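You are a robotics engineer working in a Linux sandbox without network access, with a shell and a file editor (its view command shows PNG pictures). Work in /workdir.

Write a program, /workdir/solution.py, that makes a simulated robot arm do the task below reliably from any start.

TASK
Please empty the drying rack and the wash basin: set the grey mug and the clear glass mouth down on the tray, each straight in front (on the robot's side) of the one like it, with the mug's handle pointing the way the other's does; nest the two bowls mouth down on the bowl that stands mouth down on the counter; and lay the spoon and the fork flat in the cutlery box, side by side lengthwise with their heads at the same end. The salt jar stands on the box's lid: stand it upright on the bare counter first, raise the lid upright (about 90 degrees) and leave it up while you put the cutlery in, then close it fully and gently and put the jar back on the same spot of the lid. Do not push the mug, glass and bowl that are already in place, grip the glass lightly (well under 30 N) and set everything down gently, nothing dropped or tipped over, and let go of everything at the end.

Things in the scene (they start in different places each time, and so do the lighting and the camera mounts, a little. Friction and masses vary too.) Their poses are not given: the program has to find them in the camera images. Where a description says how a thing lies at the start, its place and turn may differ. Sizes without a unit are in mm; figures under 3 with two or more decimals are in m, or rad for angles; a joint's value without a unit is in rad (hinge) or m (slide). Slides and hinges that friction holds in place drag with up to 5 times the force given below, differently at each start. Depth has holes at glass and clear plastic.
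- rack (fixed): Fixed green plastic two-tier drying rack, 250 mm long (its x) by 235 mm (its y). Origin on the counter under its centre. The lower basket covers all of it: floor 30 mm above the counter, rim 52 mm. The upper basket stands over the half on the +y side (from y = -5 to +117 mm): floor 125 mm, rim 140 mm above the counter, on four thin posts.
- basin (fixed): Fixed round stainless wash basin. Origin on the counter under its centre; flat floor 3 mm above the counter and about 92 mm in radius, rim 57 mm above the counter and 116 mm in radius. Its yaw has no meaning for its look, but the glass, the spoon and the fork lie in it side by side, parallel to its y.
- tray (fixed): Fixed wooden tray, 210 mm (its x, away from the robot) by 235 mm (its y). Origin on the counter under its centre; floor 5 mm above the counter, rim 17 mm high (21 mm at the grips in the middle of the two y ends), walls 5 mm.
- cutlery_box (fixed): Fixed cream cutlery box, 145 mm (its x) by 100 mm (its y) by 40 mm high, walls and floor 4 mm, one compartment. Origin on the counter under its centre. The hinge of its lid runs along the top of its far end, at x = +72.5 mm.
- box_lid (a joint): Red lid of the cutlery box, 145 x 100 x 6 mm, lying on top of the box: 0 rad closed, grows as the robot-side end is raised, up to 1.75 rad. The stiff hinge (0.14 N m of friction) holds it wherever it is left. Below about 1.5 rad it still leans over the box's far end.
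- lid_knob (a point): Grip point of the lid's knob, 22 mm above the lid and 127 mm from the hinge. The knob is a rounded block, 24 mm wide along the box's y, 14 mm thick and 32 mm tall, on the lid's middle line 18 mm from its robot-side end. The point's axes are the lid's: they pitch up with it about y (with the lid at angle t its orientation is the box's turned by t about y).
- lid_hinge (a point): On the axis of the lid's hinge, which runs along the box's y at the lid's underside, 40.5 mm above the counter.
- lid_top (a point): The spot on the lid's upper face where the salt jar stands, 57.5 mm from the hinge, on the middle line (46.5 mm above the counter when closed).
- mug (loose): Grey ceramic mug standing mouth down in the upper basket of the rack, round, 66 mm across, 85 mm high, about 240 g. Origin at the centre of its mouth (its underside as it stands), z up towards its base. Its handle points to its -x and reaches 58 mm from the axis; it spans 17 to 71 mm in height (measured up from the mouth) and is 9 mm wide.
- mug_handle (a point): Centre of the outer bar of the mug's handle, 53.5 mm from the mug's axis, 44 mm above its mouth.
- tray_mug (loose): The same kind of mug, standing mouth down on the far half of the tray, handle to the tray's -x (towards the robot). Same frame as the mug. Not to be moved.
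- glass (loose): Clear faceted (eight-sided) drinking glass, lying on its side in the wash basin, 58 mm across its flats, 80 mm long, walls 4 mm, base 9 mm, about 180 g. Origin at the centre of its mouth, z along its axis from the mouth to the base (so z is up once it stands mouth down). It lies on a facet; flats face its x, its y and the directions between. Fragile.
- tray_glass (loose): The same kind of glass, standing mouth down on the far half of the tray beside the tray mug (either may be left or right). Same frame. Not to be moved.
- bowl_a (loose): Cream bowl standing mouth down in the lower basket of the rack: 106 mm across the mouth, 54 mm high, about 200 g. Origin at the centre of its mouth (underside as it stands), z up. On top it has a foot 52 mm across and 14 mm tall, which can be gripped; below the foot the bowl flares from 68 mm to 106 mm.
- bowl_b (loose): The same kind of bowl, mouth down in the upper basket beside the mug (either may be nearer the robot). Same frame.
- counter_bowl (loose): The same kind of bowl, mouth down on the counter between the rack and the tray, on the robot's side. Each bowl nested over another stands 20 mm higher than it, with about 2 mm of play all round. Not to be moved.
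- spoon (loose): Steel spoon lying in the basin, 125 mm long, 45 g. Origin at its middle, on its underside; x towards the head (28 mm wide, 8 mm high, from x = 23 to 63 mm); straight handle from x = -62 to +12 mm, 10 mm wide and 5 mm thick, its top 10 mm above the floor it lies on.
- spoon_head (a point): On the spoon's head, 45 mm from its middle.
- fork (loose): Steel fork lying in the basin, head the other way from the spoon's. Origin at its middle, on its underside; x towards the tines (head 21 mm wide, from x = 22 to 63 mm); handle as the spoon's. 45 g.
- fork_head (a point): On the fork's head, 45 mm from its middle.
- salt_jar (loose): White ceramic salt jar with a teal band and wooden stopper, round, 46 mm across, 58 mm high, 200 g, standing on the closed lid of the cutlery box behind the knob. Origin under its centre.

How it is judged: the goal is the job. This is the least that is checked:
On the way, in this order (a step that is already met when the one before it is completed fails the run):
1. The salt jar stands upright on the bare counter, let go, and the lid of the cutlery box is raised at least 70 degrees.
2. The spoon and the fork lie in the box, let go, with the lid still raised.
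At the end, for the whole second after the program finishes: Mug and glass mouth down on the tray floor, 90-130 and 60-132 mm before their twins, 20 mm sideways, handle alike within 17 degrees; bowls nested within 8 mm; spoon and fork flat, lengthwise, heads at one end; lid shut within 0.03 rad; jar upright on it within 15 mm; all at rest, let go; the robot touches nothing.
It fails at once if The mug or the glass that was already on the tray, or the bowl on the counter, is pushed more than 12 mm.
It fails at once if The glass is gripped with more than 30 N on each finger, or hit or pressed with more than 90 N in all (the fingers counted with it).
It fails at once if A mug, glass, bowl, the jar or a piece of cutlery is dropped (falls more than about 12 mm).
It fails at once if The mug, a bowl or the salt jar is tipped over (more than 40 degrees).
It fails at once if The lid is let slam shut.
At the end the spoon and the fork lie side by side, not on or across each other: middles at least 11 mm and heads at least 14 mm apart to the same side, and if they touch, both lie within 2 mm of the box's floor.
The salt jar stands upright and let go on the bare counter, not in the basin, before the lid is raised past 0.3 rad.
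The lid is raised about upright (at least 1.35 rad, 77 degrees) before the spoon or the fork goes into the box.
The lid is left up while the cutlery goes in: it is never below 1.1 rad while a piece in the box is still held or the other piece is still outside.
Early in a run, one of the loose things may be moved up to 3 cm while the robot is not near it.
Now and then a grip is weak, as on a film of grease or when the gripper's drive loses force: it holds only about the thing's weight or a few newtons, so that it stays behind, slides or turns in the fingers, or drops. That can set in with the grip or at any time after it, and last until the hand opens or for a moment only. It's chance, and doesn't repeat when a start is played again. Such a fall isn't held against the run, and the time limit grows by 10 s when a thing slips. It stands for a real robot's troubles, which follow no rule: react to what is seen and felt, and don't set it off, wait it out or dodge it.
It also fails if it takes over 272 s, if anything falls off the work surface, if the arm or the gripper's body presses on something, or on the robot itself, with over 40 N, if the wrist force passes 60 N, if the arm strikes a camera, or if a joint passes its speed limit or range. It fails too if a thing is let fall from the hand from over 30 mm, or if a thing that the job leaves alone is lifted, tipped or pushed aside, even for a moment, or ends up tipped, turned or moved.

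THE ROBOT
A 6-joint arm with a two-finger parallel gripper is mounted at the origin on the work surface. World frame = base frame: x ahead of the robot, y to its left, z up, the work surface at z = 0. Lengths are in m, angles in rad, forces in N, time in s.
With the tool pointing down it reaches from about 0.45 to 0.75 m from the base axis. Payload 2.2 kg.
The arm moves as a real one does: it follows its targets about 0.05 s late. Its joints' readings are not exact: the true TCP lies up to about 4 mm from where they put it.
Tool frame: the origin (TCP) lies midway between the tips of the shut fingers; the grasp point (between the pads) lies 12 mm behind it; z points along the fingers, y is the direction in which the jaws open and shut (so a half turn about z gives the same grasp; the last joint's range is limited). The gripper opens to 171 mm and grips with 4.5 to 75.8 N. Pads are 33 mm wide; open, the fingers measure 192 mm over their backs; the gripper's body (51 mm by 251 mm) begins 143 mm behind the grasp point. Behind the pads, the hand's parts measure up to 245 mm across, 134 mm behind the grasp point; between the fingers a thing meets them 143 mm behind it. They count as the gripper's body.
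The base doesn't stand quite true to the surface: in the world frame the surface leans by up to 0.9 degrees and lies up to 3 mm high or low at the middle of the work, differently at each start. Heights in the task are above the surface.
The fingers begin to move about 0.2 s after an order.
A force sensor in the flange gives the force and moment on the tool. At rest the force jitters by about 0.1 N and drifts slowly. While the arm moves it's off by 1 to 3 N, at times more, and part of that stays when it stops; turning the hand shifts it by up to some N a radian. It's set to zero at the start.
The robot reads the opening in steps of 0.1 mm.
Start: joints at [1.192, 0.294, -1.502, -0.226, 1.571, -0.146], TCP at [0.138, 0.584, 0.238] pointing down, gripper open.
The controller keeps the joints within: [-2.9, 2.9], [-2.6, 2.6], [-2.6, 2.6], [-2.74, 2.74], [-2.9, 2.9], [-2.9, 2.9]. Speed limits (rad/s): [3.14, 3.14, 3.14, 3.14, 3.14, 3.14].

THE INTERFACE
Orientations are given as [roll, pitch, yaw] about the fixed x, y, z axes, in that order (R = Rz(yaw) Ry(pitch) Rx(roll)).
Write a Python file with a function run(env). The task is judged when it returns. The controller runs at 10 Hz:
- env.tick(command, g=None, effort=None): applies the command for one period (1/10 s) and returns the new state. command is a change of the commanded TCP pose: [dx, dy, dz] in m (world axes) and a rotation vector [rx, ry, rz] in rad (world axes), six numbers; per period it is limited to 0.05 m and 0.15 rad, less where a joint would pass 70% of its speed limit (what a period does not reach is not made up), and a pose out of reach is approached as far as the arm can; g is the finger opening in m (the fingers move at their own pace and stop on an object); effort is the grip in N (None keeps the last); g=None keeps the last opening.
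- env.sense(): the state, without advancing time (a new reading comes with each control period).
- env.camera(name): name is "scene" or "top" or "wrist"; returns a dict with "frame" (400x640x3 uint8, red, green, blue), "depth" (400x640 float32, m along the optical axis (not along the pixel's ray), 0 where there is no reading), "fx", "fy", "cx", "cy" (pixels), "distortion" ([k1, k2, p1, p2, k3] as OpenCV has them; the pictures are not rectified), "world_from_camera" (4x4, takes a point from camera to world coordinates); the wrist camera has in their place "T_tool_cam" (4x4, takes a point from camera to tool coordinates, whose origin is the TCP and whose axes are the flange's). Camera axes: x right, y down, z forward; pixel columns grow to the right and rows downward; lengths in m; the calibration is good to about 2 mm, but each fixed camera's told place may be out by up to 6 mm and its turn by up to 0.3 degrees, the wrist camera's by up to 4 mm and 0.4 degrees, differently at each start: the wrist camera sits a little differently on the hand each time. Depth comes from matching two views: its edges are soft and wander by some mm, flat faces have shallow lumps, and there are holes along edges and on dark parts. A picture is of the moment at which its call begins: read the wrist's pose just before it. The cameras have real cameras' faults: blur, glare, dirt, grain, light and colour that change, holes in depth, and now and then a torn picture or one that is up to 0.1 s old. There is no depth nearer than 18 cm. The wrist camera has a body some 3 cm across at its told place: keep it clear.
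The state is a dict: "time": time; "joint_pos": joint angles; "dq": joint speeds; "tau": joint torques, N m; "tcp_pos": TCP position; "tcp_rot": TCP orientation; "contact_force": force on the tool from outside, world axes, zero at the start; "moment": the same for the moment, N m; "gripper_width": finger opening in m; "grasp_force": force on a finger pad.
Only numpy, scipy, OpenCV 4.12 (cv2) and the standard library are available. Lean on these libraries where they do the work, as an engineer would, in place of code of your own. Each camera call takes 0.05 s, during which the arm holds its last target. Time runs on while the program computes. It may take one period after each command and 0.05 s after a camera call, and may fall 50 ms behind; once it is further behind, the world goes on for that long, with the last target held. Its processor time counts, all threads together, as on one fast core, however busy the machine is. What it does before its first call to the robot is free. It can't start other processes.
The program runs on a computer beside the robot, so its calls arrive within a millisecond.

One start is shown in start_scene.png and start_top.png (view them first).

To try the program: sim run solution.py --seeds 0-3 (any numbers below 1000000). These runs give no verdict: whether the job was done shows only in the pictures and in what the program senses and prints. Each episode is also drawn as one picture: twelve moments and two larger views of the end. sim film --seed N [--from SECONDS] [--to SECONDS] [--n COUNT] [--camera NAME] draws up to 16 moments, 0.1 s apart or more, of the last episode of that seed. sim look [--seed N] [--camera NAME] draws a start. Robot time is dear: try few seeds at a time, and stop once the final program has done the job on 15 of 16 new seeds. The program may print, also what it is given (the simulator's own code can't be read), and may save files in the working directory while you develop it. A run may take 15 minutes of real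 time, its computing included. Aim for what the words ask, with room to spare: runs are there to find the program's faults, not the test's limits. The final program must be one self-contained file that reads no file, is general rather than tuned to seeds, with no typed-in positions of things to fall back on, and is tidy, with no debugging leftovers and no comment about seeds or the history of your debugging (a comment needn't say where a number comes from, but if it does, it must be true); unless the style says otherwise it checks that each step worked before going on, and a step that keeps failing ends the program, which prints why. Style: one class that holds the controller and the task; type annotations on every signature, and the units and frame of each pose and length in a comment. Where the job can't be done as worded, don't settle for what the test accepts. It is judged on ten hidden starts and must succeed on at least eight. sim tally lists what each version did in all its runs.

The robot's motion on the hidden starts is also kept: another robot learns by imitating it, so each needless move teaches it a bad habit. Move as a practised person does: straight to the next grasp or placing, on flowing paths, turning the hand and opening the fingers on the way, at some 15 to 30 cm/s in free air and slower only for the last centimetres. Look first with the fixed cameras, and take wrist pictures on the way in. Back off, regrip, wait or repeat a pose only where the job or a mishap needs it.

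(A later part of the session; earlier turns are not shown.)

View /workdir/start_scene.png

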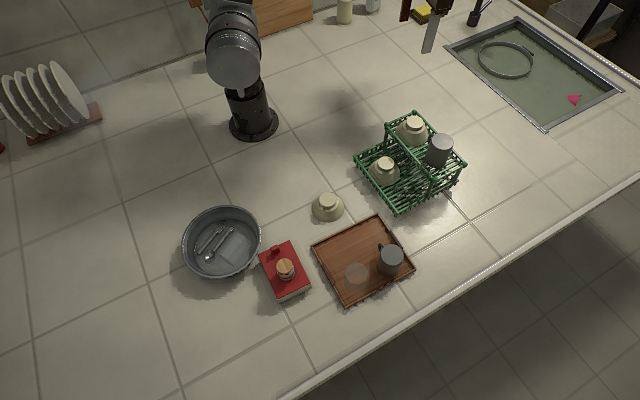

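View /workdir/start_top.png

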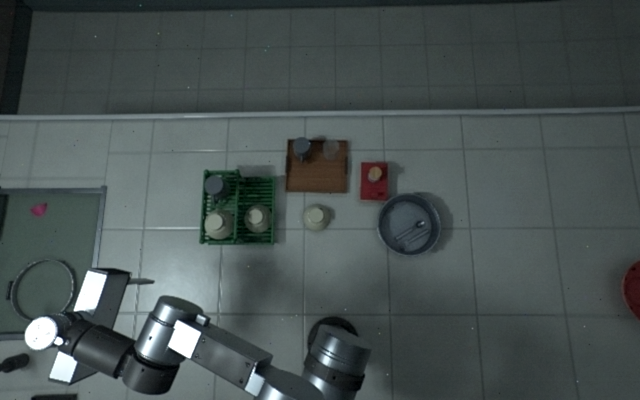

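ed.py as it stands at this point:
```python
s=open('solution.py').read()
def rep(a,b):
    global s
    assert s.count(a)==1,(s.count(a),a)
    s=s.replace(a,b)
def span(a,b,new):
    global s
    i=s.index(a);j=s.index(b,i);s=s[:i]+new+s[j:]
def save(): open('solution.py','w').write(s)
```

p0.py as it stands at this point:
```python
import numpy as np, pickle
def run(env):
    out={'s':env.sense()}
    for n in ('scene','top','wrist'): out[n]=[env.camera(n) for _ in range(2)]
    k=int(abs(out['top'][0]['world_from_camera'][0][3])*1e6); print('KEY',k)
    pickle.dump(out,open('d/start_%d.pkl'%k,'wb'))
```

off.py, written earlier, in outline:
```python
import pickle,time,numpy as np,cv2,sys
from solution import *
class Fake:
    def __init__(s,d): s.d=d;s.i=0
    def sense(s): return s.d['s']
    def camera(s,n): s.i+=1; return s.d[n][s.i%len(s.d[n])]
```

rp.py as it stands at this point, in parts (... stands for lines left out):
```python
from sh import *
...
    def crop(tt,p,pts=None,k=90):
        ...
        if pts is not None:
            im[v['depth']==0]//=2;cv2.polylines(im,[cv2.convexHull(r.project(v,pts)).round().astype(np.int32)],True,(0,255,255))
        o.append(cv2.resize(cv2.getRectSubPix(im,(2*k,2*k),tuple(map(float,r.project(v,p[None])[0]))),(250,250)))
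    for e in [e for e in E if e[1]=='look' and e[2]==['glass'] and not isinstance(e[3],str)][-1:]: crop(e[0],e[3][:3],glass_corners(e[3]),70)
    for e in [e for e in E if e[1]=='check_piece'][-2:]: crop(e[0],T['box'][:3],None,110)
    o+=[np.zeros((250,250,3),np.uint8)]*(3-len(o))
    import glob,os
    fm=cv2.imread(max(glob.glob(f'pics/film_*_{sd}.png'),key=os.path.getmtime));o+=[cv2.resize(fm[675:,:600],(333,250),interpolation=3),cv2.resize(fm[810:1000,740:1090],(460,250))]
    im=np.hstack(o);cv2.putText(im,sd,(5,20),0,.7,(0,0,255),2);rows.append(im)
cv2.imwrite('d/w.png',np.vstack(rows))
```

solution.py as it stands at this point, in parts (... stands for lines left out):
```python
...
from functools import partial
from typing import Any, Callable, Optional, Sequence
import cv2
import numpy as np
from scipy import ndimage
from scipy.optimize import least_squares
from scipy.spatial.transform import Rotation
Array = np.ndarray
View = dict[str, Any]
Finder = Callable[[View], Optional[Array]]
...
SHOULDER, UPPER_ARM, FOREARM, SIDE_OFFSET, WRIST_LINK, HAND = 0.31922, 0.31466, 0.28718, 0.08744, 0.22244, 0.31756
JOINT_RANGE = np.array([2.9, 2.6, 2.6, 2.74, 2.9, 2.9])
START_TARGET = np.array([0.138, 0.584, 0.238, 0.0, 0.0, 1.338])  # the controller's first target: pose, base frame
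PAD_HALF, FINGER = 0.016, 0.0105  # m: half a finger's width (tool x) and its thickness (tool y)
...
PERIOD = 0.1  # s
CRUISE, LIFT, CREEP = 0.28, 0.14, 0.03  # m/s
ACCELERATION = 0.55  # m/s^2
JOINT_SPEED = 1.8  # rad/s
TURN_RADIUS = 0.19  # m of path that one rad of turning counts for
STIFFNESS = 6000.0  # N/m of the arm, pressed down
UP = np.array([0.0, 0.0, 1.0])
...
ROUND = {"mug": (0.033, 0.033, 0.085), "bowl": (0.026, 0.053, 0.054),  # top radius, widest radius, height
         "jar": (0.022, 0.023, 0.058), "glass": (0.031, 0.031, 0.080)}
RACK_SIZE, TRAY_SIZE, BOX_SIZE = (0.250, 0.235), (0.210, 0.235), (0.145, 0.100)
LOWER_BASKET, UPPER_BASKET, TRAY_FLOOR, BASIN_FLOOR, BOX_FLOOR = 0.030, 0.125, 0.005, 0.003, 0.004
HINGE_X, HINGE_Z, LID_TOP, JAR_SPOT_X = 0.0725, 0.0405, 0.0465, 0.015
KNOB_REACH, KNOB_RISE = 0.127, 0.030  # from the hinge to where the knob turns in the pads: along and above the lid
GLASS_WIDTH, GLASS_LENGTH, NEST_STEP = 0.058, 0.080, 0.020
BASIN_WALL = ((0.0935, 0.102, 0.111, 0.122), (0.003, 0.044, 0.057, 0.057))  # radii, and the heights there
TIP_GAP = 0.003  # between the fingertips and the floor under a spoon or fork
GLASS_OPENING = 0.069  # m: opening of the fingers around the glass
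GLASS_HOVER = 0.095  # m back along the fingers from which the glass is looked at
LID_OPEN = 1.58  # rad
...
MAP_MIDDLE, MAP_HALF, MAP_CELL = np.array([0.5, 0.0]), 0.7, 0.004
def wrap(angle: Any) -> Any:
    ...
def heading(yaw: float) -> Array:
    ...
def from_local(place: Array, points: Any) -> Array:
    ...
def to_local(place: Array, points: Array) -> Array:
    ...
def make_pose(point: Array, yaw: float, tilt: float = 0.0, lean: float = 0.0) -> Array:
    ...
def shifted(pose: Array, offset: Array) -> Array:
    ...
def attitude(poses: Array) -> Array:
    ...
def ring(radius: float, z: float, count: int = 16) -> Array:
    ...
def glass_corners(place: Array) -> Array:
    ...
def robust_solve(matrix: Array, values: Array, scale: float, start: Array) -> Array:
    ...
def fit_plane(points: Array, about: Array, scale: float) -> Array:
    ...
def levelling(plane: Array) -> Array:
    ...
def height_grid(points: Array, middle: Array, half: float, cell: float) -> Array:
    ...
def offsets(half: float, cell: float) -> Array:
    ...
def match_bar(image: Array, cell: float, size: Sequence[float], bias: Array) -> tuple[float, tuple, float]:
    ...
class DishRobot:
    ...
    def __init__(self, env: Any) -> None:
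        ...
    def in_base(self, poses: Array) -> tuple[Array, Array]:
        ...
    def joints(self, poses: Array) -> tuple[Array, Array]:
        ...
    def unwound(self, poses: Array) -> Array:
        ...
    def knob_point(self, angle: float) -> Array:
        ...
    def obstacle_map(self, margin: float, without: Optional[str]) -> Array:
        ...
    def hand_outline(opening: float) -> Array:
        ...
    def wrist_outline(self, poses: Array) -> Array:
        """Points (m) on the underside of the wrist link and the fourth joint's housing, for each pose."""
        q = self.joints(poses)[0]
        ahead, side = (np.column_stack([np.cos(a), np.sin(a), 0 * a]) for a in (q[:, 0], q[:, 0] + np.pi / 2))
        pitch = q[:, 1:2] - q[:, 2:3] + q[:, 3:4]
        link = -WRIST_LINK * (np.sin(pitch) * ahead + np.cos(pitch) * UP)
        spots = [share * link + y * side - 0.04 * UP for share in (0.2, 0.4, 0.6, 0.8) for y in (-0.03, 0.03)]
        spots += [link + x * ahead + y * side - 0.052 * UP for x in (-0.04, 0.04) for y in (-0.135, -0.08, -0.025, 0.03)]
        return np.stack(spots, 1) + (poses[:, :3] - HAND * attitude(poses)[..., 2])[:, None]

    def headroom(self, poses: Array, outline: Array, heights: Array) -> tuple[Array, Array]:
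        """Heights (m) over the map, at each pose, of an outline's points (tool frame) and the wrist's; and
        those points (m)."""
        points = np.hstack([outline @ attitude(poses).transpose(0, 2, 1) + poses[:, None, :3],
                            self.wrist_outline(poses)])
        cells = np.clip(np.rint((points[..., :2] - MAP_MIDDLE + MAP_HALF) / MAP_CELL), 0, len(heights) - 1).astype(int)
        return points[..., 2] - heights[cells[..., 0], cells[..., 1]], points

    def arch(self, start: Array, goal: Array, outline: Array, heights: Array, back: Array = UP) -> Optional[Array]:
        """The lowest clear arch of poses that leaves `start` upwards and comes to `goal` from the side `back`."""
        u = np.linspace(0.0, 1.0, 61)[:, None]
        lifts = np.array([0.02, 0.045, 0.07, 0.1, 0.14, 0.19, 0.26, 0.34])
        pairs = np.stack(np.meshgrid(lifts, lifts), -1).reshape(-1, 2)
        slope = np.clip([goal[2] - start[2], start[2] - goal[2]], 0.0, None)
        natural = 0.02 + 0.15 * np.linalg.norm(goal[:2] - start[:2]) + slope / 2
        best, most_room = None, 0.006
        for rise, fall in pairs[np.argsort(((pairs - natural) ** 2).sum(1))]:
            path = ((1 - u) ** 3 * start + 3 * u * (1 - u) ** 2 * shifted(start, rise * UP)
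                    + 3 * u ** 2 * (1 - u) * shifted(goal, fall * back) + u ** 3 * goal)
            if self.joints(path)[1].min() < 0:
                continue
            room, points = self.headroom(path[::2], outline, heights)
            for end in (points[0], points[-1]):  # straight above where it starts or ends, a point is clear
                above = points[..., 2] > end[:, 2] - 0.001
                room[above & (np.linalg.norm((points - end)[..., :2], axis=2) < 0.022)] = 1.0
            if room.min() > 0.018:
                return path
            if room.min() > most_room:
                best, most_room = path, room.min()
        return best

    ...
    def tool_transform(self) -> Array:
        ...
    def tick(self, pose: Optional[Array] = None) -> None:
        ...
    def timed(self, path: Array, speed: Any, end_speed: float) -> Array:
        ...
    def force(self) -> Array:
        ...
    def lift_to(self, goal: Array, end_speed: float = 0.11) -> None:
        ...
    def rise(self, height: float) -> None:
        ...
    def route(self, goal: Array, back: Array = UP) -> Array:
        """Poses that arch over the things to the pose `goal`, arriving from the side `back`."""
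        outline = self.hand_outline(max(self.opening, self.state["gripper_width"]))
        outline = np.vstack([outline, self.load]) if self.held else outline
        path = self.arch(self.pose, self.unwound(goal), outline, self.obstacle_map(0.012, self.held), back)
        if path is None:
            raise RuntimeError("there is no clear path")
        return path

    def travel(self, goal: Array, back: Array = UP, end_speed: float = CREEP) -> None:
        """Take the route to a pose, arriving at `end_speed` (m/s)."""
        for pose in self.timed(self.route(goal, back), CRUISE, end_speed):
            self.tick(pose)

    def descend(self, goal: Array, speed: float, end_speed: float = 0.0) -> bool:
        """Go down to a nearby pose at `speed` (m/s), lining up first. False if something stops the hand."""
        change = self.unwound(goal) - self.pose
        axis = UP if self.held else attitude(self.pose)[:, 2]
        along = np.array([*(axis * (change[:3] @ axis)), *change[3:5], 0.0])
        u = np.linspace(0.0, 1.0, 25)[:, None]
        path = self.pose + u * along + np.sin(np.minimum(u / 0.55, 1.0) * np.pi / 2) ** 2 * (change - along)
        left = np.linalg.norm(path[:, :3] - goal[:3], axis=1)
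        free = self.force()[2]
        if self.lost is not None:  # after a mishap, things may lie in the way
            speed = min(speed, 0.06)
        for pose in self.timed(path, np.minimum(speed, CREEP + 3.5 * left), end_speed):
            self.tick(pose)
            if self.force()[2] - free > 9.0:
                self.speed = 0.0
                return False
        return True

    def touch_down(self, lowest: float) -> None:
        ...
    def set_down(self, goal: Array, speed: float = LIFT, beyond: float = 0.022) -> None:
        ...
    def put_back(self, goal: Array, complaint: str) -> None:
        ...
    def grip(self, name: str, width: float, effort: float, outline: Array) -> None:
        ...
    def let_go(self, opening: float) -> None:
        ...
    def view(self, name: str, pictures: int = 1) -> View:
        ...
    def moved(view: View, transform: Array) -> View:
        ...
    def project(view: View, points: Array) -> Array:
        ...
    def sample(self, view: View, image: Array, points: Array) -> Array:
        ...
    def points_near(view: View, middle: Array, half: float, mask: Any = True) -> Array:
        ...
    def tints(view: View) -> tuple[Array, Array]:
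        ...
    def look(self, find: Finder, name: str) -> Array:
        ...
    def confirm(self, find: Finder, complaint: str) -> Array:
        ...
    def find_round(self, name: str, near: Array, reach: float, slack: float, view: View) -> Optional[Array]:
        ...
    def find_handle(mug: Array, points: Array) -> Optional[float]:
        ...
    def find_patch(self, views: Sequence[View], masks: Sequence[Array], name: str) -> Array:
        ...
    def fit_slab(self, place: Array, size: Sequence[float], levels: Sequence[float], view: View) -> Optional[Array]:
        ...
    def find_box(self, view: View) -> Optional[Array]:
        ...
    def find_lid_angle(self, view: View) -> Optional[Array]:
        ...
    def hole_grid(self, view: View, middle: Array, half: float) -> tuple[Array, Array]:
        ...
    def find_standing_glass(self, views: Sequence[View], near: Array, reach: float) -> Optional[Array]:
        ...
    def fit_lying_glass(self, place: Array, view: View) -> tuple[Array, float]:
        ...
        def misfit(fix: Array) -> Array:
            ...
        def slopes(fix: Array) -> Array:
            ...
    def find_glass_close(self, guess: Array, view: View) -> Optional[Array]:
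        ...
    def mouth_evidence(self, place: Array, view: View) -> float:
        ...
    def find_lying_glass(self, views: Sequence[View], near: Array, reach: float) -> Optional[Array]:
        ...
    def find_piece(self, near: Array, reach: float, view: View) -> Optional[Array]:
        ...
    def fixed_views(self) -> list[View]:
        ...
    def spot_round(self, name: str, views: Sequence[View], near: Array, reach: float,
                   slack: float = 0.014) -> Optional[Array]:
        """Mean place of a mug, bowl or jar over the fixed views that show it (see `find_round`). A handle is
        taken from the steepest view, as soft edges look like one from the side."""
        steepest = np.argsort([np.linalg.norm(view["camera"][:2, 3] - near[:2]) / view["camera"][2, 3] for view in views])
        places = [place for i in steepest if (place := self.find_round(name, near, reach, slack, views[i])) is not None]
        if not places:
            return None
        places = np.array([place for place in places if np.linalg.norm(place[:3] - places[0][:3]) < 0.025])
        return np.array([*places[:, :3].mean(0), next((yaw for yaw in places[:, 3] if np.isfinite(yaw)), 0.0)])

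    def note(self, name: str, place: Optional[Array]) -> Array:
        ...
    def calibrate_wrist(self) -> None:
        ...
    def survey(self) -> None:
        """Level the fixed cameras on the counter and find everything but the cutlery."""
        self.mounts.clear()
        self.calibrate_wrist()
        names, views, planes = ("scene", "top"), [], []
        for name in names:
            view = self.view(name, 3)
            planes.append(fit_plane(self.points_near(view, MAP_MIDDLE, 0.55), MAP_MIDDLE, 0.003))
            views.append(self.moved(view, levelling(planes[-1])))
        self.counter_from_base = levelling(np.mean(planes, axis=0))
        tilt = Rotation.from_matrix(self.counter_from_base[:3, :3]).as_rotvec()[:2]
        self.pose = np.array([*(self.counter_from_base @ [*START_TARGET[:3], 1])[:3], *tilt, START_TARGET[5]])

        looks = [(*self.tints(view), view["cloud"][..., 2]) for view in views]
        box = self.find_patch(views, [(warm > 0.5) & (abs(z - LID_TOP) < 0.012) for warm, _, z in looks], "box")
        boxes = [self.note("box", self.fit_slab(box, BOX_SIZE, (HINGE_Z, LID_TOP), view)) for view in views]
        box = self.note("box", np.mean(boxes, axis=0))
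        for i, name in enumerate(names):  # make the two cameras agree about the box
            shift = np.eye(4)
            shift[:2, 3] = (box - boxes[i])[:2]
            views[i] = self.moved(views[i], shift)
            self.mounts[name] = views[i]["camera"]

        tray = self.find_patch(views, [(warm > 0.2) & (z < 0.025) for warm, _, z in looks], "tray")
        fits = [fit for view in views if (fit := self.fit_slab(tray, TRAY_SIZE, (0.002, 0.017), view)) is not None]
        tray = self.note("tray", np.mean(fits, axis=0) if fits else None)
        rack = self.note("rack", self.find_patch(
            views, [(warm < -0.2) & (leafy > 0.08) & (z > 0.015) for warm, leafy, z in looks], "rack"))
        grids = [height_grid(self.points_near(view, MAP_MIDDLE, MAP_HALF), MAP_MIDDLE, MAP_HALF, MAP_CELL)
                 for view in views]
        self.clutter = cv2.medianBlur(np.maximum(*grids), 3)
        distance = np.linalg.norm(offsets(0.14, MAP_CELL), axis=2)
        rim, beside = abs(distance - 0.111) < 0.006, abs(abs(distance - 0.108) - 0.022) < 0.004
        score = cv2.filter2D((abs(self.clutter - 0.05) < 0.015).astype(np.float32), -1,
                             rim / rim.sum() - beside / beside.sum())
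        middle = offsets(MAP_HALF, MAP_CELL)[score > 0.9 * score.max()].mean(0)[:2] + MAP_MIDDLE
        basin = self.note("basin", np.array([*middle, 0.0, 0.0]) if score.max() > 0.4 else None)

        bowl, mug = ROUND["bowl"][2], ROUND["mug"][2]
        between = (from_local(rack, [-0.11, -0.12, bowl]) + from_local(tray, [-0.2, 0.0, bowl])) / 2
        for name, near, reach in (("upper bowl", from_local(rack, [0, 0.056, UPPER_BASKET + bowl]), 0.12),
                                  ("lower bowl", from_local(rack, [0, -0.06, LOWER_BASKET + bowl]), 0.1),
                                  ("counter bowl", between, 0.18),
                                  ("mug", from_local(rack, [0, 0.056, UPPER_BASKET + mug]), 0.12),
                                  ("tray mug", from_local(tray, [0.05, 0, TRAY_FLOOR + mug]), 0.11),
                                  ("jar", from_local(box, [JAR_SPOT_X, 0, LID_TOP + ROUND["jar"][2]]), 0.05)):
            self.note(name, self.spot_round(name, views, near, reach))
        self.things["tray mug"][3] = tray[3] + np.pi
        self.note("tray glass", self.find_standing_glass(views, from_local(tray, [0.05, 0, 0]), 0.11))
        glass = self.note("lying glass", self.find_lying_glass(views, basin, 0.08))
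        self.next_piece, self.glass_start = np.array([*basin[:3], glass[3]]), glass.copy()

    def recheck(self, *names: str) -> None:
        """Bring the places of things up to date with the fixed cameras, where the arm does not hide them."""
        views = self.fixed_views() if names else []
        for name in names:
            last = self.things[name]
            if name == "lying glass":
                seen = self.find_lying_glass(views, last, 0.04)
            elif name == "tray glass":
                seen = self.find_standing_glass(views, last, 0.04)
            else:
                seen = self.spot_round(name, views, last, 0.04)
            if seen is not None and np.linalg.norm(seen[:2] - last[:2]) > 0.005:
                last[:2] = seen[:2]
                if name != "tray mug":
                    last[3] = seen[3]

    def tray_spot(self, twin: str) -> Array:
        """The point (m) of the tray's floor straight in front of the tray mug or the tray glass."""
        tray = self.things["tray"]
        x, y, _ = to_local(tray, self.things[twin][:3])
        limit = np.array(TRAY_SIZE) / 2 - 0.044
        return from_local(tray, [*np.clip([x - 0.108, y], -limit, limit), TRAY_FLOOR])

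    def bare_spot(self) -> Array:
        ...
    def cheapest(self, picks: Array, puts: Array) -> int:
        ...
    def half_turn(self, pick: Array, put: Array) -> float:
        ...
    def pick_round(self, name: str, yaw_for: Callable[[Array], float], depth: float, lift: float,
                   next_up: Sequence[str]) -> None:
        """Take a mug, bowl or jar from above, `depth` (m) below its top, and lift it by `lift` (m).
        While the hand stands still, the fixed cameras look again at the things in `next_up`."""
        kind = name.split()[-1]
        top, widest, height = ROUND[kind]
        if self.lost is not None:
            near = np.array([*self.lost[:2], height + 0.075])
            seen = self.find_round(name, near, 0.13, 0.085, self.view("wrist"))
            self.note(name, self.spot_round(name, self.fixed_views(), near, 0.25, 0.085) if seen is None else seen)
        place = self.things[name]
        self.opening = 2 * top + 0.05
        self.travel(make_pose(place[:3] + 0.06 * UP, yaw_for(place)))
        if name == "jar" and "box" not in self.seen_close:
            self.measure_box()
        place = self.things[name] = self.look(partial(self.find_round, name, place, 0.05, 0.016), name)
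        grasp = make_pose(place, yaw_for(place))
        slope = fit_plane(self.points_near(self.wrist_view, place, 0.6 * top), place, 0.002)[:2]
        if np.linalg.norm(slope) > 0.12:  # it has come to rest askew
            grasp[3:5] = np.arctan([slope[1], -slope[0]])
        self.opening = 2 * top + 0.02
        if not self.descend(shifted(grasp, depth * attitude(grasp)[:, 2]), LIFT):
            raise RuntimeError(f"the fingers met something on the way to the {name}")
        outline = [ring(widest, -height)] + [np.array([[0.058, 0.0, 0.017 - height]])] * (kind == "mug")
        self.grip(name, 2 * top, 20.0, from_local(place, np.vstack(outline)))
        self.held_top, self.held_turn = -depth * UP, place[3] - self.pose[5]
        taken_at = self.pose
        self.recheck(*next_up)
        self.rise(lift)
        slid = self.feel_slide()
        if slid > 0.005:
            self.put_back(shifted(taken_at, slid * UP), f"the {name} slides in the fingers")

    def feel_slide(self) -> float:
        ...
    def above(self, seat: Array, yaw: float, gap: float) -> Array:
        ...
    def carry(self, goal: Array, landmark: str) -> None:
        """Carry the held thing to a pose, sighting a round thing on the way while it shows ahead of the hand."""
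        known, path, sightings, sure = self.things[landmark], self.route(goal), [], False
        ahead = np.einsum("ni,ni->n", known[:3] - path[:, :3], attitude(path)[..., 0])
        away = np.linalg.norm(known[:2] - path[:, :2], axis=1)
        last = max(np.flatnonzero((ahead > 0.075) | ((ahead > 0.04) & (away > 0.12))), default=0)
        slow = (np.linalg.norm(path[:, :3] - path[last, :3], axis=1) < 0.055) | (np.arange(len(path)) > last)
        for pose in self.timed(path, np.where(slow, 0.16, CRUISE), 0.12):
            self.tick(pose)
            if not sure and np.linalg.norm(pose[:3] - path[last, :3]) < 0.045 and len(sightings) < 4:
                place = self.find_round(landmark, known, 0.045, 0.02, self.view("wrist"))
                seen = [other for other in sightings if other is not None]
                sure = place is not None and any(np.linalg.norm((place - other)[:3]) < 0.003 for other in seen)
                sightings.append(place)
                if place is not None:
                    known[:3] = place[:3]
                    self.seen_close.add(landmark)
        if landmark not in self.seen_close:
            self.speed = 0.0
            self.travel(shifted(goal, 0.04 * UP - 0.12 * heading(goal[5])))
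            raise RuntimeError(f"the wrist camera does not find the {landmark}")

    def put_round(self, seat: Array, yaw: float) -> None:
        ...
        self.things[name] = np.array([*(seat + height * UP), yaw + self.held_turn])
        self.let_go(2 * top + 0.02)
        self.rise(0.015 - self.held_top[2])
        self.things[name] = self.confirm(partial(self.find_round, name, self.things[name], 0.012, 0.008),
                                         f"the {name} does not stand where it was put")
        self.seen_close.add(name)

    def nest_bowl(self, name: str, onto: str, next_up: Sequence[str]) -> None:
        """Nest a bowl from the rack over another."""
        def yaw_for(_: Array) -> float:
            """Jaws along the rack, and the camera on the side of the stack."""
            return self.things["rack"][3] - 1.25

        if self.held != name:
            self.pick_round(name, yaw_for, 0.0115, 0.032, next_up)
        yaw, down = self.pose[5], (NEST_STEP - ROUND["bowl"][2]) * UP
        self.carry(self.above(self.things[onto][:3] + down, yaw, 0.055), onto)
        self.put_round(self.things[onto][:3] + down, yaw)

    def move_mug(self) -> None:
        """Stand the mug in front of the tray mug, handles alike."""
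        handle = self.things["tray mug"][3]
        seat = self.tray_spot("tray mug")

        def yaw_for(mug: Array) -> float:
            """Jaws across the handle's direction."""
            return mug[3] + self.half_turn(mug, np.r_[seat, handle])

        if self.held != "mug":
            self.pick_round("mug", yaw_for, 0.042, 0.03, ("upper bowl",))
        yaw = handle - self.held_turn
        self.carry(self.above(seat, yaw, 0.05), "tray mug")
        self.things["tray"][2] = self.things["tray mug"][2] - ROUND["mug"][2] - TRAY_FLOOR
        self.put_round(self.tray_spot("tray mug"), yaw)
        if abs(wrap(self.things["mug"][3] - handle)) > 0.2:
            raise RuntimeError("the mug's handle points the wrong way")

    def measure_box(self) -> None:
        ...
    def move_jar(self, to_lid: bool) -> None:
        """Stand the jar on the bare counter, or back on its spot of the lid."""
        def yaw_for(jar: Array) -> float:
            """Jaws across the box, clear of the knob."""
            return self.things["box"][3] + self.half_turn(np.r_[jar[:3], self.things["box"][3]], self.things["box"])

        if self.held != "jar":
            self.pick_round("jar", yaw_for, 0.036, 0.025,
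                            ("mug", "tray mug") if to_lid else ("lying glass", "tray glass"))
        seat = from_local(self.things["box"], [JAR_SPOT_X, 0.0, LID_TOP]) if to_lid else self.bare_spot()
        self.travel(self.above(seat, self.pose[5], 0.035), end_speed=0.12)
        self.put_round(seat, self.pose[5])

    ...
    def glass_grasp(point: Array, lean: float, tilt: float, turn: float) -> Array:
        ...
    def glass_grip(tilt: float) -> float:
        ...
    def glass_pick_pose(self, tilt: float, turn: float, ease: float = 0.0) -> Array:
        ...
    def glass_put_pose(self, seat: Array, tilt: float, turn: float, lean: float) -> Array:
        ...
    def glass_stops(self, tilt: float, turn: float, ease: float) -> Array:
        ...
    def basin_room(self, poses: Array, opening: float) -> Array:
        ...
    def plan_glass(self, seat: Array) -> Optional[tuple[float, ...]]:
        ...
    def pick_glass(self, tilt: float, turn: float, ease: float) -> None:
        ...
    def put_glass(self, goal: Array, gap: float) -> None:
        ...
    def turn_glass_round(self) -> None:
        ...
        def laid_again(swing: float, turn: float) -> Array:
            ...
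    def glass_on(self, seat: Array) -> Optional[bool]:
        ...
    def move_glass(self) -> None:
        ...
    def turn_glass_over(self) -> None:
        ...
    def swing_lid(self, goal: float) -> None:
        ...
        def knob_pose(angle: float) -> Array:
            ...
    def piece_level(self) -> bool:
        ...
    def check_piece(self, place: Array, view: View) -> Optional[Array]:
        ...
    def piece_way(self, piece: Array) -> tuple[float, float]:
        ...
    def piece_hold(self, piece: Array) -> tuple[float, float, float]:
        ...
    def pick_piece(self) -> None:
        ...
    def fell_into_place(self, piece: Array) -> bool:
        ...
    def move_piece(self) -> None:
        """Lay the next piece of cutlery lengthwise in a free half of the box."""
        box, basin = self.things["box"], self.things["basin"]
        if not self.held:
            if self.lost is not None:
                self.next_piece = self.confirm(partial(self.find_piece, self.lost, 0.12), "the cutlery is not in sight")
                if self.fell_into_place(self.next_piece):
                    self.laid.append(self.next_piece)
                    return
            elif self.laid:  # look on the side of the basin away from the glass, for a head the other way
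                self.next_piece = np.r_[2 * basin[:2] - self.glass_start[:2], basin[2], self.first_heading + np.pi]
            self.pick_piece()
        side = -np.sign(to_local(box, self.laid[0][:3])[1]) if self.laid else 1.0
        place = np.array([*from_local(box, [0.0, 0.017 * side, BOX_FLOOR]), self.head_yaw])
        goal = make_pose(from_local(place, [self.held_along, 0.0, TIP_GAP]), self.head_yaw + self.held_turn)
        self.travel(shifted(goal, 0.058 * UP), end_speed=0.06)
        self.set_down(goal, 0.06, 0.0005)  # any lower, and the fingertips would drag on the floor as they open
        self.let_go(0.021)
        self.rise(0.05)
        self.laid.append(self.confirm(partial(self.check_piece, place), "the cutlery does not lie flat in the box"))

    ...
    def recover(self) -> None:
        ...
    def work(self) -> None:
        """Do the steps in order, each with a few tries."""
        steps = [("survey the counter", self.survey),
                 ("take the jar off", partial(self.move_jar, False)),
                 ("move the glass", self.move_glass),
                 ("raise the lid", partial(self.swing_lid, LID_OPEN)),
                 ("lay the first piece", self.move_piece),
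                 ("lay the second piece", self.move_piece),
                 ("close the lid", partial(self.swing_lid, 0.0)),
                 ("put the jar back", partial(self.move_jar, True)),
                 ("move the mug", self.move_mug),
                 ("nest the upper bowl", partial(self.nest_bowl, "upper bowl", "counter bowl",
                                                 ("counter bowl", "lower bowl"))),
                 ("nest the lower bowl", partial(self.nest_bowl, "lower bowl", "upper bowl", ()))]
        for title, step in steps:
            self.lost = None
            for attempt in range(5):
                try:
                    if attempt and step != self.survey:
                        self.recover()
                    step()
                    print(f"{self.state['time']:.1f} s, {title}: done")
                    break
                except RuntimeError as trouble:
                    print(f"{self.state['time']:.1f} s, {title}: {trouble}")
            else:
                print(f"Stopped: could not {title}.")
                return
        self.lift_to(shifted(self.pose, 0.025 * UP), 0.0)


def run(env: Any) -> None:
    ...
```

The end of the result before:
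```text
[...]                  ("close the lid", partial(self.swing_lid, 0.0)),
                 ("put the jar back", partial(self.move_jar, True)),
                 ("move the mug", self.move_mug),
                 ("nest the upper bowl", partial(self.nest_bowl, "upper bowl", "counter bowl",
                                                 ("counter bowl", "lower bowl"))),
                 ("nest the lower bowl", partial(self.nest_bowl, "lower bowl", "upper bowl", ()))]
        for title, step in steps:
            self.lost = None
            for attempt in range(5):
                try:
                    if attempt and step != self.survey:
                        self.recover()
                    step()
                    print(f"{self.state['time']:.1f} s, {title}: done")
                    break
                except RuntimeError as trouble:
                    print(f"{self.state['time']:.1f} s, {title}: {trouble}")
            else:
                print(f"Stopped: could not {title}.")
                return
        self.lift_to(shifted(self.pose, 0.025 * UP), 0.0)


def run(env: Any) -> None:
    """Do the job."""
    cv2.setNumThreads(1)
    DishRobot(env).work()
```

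```bash
cd /workdir; python3 - <<'E'
from ed import *
span("    def recheck(","    def tray_spot(",'''    def find_again(self, name: str, view: View) -> Optional[Array]:
        """Place of a thing in a fixed view, close to where it last was."""
        if name == "lying glass":
            return self.find_lying_glass([view], self.things[name], 0.04)
        if name == "tray glass":
            return self.find_standing_glass(view, self.things[name], 0.04)
        return self.find_round(name, self.things[name], 0.04, 0.014, view)

    def recheck(self, *names: str) -> None:
        """See whether things have been moved. The arm may half hide a thing from one fixed camera, so its
        place is kept if the other one confirms it."""
        views = self.fixed_views() if names else []
        for name in names:
            last = self.things[name]
            seen = np.array([place for view in views if (place := self.find_again(name, view)) is not None])
            if len(seen) and np.linalg.norm(seen[:, :2] - last[:2], axis=1).min() > 0.007:
                last[:2] = seen[:, :2].mean(0)

'''.replace("find_standing_glass(view,","find_standing_glass([view],"))
rep('("mug", "tray mug") if to_lid else ("lying glass", "tray glass"))','next_up)')
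rep('''            self.pick_round("jar", yaw_for, 0.036, 0.025,
                            next_up)''','''            next_up = (("mug", "tray mug", "upper bowl", "lower bowl", "counter bowl") if to_lid
                       else ("lying glass", "tray glass"))
            self.pick_round("jar", yaw_for, 0.036, 0.025, next_up)''')
rep('0.03, ("upper bowl",))','0.03)');rep("0.032, next_up)","0.032)");rep("onto: str, next_up: Sequence[str])","onto: str)")
rep("next_up: Sequence[str])","next_up: Sequence[str] = ())")
rep('''"counter bowl",
                                                 ("counter bowl", "lower bowl"))),''','''"counter bowl")),''')
rep('"upper bowl", ()))','"upper bowl"))')
rep('''        spots += [link + x * ahead + y * side - 0.052 * UP for x in (-0.04, 0.04) for y''','''        spots += [link + x * ahead + y * side - 0.052 * UP
                  for x in (-0.04, 0.04) for y''')
rep('''        steepest = np.argsort([np.linalg.norm(view["camera"][:2, 3] - near[:2]) / view["camera"][2, 3] for view in views])''','''        eyes = np.array([view["camera"][:3, 3] for view in views]) - near[:3]
        steepest = np.argsort(np.hypot(eyes[:, 0], eyes[:, 1]) / eyes[:, 2])''')
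rep('''        """Carry the held thing to a pose, sighting a round thing on the way while it shows ahead of the hand."""''','''        """Carry the held thing to a pose. On the way, while a round thing still shows ahead of the hand, slow
        down and sight it until two pictures agree."""''')
save()
import ast,collections
t=ast.parse(open('solution.py').read());F=[n for n in ast.walk(t) if isinstance(n,ast.FunctionDef)];src=open('solution.py').read()
print('dups',[k for k,v in collections.Counter(f.name for f in F).items() if v>1],'unused',[f.name for f in F if src.count(f.name)<2],'unannotated',[f.name for f in F if f.returns is None or any(a.annotation is None and a.arg!='self' for a in f.args.args)],'lambda' in src,[k for k,v in collections.Counter(n.id for n in ast.walk(t) if isinstance(n,ast.Name)).items() if v==1])
E
awk 'length>120' solution.py; python3 off.py | grep -c not; sim run solution.py --seeds 200-207 > d/f1.txt; grep -v -e drawn -e printed d/f1.txt | grep -v -E '(counter|off|glass|lid|first piece|back|mug|upper bowl): done'
```

```text
dups ['yaw_for'] unused ['run', '__init__'] unannotated [] False ['bias', 'reversed', 'lowest', 'pictures', 'least_squares', 'slopes', 'lift', 'all', 'without', 'levels', 'DishRobot', 'offset', 'about', 'width', 'next', 'twin', 'zip', 'masks', 'pick', 'put', 'jar', 'trouble']
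0
seed 200: ran (81.38 s, 0.17 s of it while the program computed)
  peaks (forces smoothed over 0.04 s; joint_speed as a share of its limit): {'wrist_N': 20.19, 'joint_speed': 0.45}
    41.9 s, lay the second piece: done
    79.6 s, nest the lower bowl: done
seed 201: ran (85.84 s, 0.24 s of it while the program computed)
  peaks (forces smoothed over 0.04 s; joint_speed as a share of its limit): {'wrist_N': 23.87, 'joint_speed': 0.58}
    7.8 s, take the jar off: the jar slides in the fingers
    46.3 s, lay the second piece: done
    84.1 s, nest the lower bowl: done
seed 202: ran (80.45 s, 0.25 s of it while the program computed)
  peaks (forces smoothed over 0.04 s; joint_speed as a share of its limit): {'wrist_N': 24.84, 'joint_speed': 0.59}
    41.4 s, lay the second piece: done
    78.7 s, nest the lower bowl: done
seed 203: ran (91.7 s, 0.2 s of it while the program computed)
  peaks (forces smoothed over 0.04 s; joint_speed as a share of its limit): {'wrist_N': 25.59, 'joint_speed': 0.57}
    7.7 s, take the jar off: the jar slides in the fingers
    13.6 s, take the jar off: the jar slides in the fingers
    52.8 s, lay the second piece: done
    90.0 s, nest the lower bowl: done
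seed 204: ran (81.02 s, 0.22 s of it while the program computed)
  peaks (forces smoothed over 0.04 s; joint_speed as a share of its limit): {'wrist_N': 20.85, 'joint_speed': 0.4}
    41.2 s, lay the second piece: done
    79.3 s, nest the lower bowl: done
seed 205: ran (86.75 s, 0.25 s of it while the program computed)
  peaks (forces smoothed over 0.04 s; joint_speed as a share of its limit): {'wrist_N': 27.46, 'joint_speed': 0.46}
    37.0 s, lay the second piece: the piece slipped out of the fingers
    46.5 s, lay the second piece: done
    85.0 s, nest the lower bowl: done
seed 206: ran (84.9 s, 0.2 s of it while the program computed)
  peaks (forces smoothed over 0.04 s; joint_speed as a share of its limit): {'wrist_N': 24.31, 'joint_speed': 0.57}
    40.0 s, lay the second piece: done
    58.9 s, move the mug: the mug slides in the fingers
    83.2 s, nest the lower bowl: done
seed 207: ran (44.99 s, 0.19 s of it while the program computed)
  peaks (forces smoothed over 0.04 s; joint_speed as a share of its limit): {'wrist_N': 14.83, 'joint_speed': 0.58}
    27.2 s, lay the first piece: the piece slipped out of the fingers
    41.6 s, lay the second piece: there is no clear path
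    42.2 s, lay the second piece: there is no clear path
    42.7 s, lay the second piece: there is no clear path
    43.2 s, lay the second piece: there is no clear path
    43.7 s, lay the second piece: there is no clear path
    Stopped: could not lay the second piece.
8 run
```

```bash
cd /workdir; sim film --seed 207 --from 26 --to 42 --n 12 --camera wrist; cp $(ls -t pics/part_*_207.png | head -1) d/w.png; sim run p0.py --seeds 207 | awk '/^seed/{s=$2+0} /KEY/{print "mv d/start_"$2".pkl d/s"s".pkl"}' | sh; python3 - <<'E'
from off import *
r=load(207);T=r.things;b=T['box'];g=T['lying glass'];print(b,g,T['basin'])
for k in(0,np.pi): print(r.joints(make_pose(from_local(b,[0,-.017,.065]),b[3]+k)),r.joints(make_pose(np.r_[2*T['basin'][:2]-g[:2],0],g[3]+k)))
E
```

View /workdir/d/w.png

```text
picture: /workdir/pics/part_2_207.png
[ 0.556 -0.207  0.    -0.023] [ 0.376 -0.319  0.032  0.049] [ 0.375 -0.363  0.     0.   ]
(array([-0.524,  0.551, -1.771, -0.742,  1.563, -0.501]), np.float64(0.6085413244143187)) (array([-0.979,  0.617, -1.997, -1.038,  1.559, -1.027]), np.float64(0.5727222317374756))
(array([-0.524,  0.551, -1.771, -0.742,  1.563,  2.641]), np.float64(0.22941690656209524)) (array([-0.979,  0.617, -1.997, -1.038,  1.559,  2.114]), np.float64(0.5727222317374756))
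```

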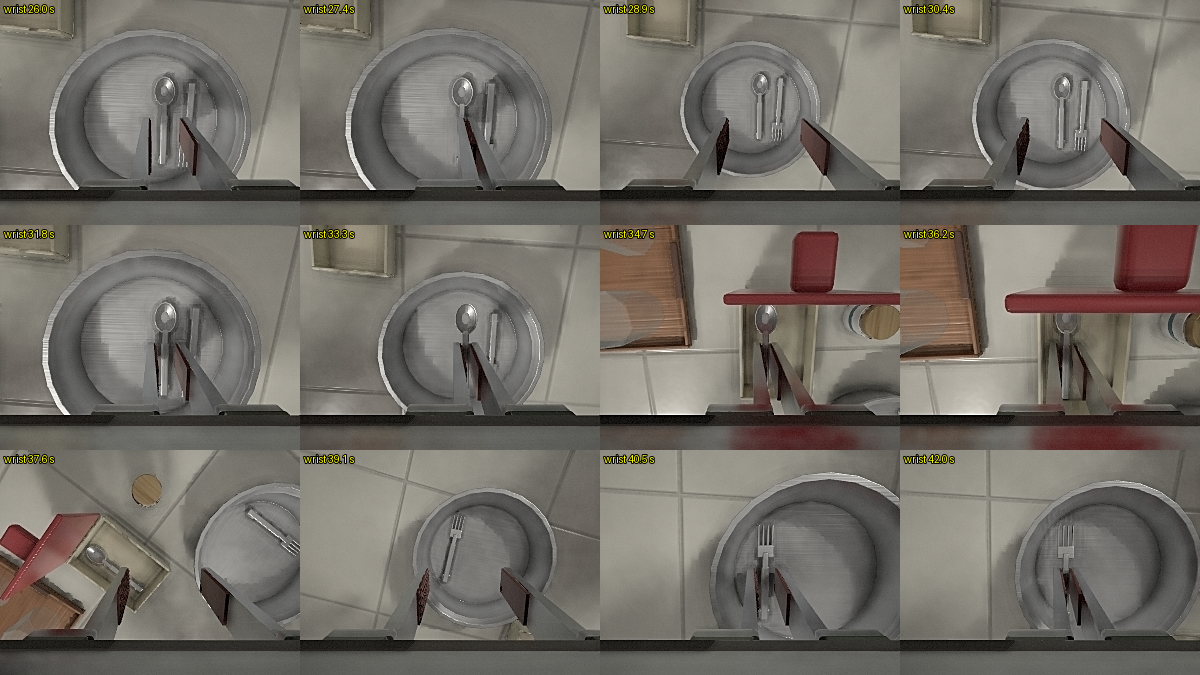

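```bash
cd /workdir; cat > dry.py <<'E'
from off import *
import collections,io,contextlib,solution
rng=np.random.default_rng(int(sys.argv[1]))
class Dry(DishRobot):
    def survey(s): pass
    def tick(s,pose=None):
        if pose is not None:
            dq=abs(s.joints(pose)[0]-s.joints(s.pose)[0]).max();dr=Rotation.from_matrix(attitude(pose)@attitude(s.pose).T).magnitude()
            s.mx=np.maximum(s.mx,[dq,dr]);s.pose=pose.copy()
        s.state['time']+=.1;s.state['gripper_width']=s.held_width if s.held else s.opening
    def grip(s,name,width,effort,outline): s.held,s.held_width,s.opening=name,width,0;s.load=(outline-s.pose[:3])@attitude(s.pose);s.tick()
    def view(s,*a): return {}
    def recheck(s,*a): pass
    def recover(s): raise KeyError
    def touch_down(s,l): s.speed=0;s.tick(shifted(s.pose,-.004*UP))
    def feel_slide(s): return 0
    def piece_level(s): return True
    def piece_hold(s,p): return -.003,0,.024
    def glass_on(s,x): return True
    def mouth_evidence(s,*a): return 0
    def points_near(s,v,p,h): return ring(.01,0)+p[:3]
    def find_round(s,n,near,*a): return near+rng.normal(0,[.002,.002,.0005,.03])
    def find_box(s,v): return s.things['box']+rng.normal(0,[.003,.003,.003,.01])
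    def find_glass_close(s,g,v): return g+rng.normal(0,[.0015,.0015,.001,.015])
    def find_lid_angle(s,v): return rng.uniform(1.49,1.64) if s.lid_angle>1 else 0.
    def check_piece(s,p,v): return p
    def find_piece(s,near,reach,v):
        g=s.glass_start;return np.r_[s.things['basin'][:3]-(.046 if s.laid else .012)*heading(g[3]+np.pi/2)+.003*UP,wrap(g[3]+np.pi*len(s.laid)+rng.normal(0,.03))]
    def look(s,f,n): return f({})
C=collections.Counter();mx=0
for sd in range(20):
  r0=load(sd)
  for k in range(int(sys.argv[2])):
    r=Dry(r0.env);r.state=dict(r0.state);r.pose=r0.pose.copy();r.counter_from_base=r0.counter_from_base;r.clutter=r0.clutter;r.mx=0
    T=r.things={n:p.copy() for n,p in r0.things.items()}
    for grp in (('tray','tray mug','tray glass'),('rack','mug','upper bowl','lower bowl'),('counter bowl',),tuple(T)):
        d=rng.uniform(-.006,.006,2)
        for n in grp:T[n][:2]+=d
    y=rng.uniform(-np.pi,np.pi);T['box'][3]=rng.uniform(-.1,.1);T['mug'][3]=np.pi+rng.uniform(-1.7,1.7)
    g=T['lying glass']=np.r_[T['basin'][:3]+rng.uniform(.037,.047)*heading(y+np.pi/2)+.032*UP,y];r.glass_start=g.copy();r.next_piece=np.r_[T['basin'][:3],y]
    o=io.StringIO()
    try:
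        with contextlib.redirect_stdout(o): r.work()
        C['ok']+=1
    except KeyError: m=o.getvalue().strip().split('\n')[-1].split(' s, ')[1];C[m]+=1;print(sd,m,round(y,2),T['box'],round(r.lid_angle,2),r.held,r.pose)
    mx=np.maximum(mx,r.mx)
print(C,mx)
E
for i in 1 2 3 4; do OMP_NUM_THREADS=1 python3 dry.py $i 5 | tail -1 & done; wait
python3 - <<'E'
from ed import *
rep('''        self.travel(shifted(goal, 0.058 * UP), end_speed=0.06)
''','''        self.travel(shifted(goal, 0.068 * UP - 0.024 * heading(box[3])), 0.5 * UP - heading(box[3]), 0.12)
        self.curve_in(shifted(goal, 0.05 * UP), 0.06)  # it comes close to the raised lid only once it is lined up
''')
rep('''    def descend(self''','''    def curve_in(self, goal: Array, end_speed: float) -> None:
        """Curve sideways and down to a nearby pose, arriving from above at `end_speed` (m/s)."""
        goal, u = self.unwound(goal), np.linspace(0.0, 1.0, 15)[:, None]
        corner = shifted(goal, 0.6 * (self.pose[2] - goal[2]) * UP)
        for pose in self.timed((1 - u) ** 2 * self.pose + 2 * u * (1 - u) * corner + u ** 2 * goal, LIFT, end_speed):
            self.tick(pose)

    def descend(self''')
span("        path = self.arch(self.pose,","    def travel(",'''        for margin in (0.012, 0.004):
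            path = self.arch(self.pose, self.unwound(goal), outline, self.obstacle_map(margin, self.held), back)
            if path is not None:
                return path
        raise RuntimeError("there is no clear path")

''')
save()
E
echo after; for i in 1 2 3 4; do OMP_NUM_THREADS=1 python3 dry.py $i 8 | tail -8 & done; wait
```

```text
Counter({'ok': 99, 'lay the second piece: there is no clear path': 1}) [0.184 0.145]
Counter({'ok': 99, 'move the glass: there is no clear path': 1}) [0.185 0.145]
Counter({'ok': 99, 'lay the second piece: there is no clear path': 1}) [0.185 0.141]
Counter({'ok': 100}) [0.185 0.145]
after
1 move the glass: there is no clear path -2.2 [ 0.609 -0.129 -0.003 -0.012] 0.0 lying glass [ 0.401 -0.341  0.065  0.532 -0.396 -2.21 ]
15 move the glass: there is no clear path 2.62 [ 0.566 -0.212  0.006 -0.078] 0.0 lying glass [ 0.33  -0.388  0.073 -0.102 -0.176 -0.524]
19 move the glass: there is no clear path 1.85 [ 0.535 -0.169 -0.002 -0.045] 0.0 lying glass [ 0.319 -0.347  0.067 -0.061 -0.019  1.867]
Counter({'ok': 157, 'move the glass: there is no clear path': 3}) [0.186 0.144]
Counter({'ok': 160}) [0.185 0.145]
Counter({'ok': 160}) [0.185 0.145]
Counter({'ok': 160}) [0.187 0.145]
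```

```bash
cd /workdir; python3 - <<'E'
from ed import *
rep('''back: Array = UP) -> Optional[Array]:
        """The lowest clear arch of poses that leaves `start` upwards and comes to `goal` from the side `back`."""''','''back: Array = UP,
             spare: float = 0.0) -> Optional[Array]:
        """The lowest clear arch of poses that leaves `start` upwards and comes to `goal` from the side `back`.
        It may use `spare` (rad) of the reserve that is kept from the arm's limits."""''')
rep("self.joints(path)[1].min() < 0:","self.joints(path)[1].min() < -spare:")
rep("for margin in (0.012, 0.004):","for margin, spare in ((0.012, 0.0), (0.012, 0.018), (0.004, 0.018)):")
rep("self.obstacle_map(margin, self.held), back)","self.obstacle_map(margin, self.held), back, spare)")
save()
E
for i in 1 2 3 4; do OMP_NUM_THREADS=1 python3 dry.py $i 8 | tail -4 & done; wait; awk 'length>120' solution.py
cat > fin.py <<'E'
import sys,re,subprocess,glob,os,cv2,numpy as np
txt=open(sys.argv[1]).read();rows=[]
for b in re.split(r'\n(?=seed \d+:)',txt):
    sd=re.match(r'seed (\d+)',b)[1];L=b.split('\n');print(L[0],re.search(r"\{.*\}",b)[0],'steps done:',b.count(': done'))
    for l in L:
        if (' s, ' in l and l.startswith('    ') and ': done' not in l) or 'Stopped' in l: print(l)
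    m=re.search(r'([\d.]+) s, lay the second piece: done',b);c=np.zeros((250,375,3),np.uint8)
    if m:
        t=float(m[1]);p=subprocess.run(f'sim film --seed {sd} --from {t} --to {t+.1:.1f} --n 2 --camera wrist',shell=True,capture_output=True,text=True).stdout.split()[-1];i=cv2.imread(p);i=i[:,:i.shape[0]*4//3];h,w=i.shape[:2];c=cv2.resize(i[h//6:h*5//6,w//6:w*11//12],(375,250))
    fm=cv2.imread(max(glob.glob(f'pics/film_*_{sd}.png'),key=os.path.getmtime));im=np.hstack([c,cv2.resize(fm[675:,:600],(333,250),interpolation=3),cv2.resize(fm[810:1000,760:1070],(408,250))]);cv2.putText(im,sd,(5,20),0,.7,(0,0,255),2);rows.append(im)
cv2.imwrite('d/w.png',np.vstack(rows))
E
sim run solution.py --seeds 300-307 > d/f1.txt; python3 fin.py d/f1.txt
```

View /workdir/d/w.png

```text
Counter({'ok': 160}) [0.183 0.145]
Counter({'ok': 160}) [0.185 0.145]
Counter({'ok': 160}) [0.187 0.145]
Counter({'ok': 160}) [0.185 0.145]
seed 300: ran (82.61 s, 0.21 s of it while the program computed) {'wrist_N': 23.23, 'joint_speed': 0.55} steps done: 11
seed 301: ran (82.29 s, 0.19 s of it while the program computed) {'wrist_N': 19.5, 'joint_speed': 0.54} steps done: 11
seed 302: ran (82.77 s, 0.17 s of it while the program computed) {'wrist_N': 19.33, 'joint_speed': 0.51} steps done: 11
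seed 303: ran (80.2 s, 0.2 s of it while the program computed) {'wrist_N': 16.25, 'joint_speed': 0.55} steps done: 11
seed 304: ran (92.86 s, 0.16 s of it while the program computed) {'wrist_N': 17.21, 'joint_speed': 0.47} steps done: 11
    60.4 s, move the mug: the mug slides in the fingers
    66.1 s, move the mug: the mug slides in the fingers
seed 305: ran (82.19 s, 0.09 s of it while the program computed) {'wrist_N': 17.25, 'joint_speed': 0.57} steps done: 11
seed 306: ran (86.88 s, 0.18 s of it while the program computed) {'wrist_N': 22.8, 'joint_speed': 0.49} steps done: 11
    7.9 s, take the jar off: the jar slides in the fingers
seed 307: ran (81.55 s, 0.2 s of it while the program computed) {'wrist_N': 20.45, 'joint_speed': 0.58} steps done: 11
```

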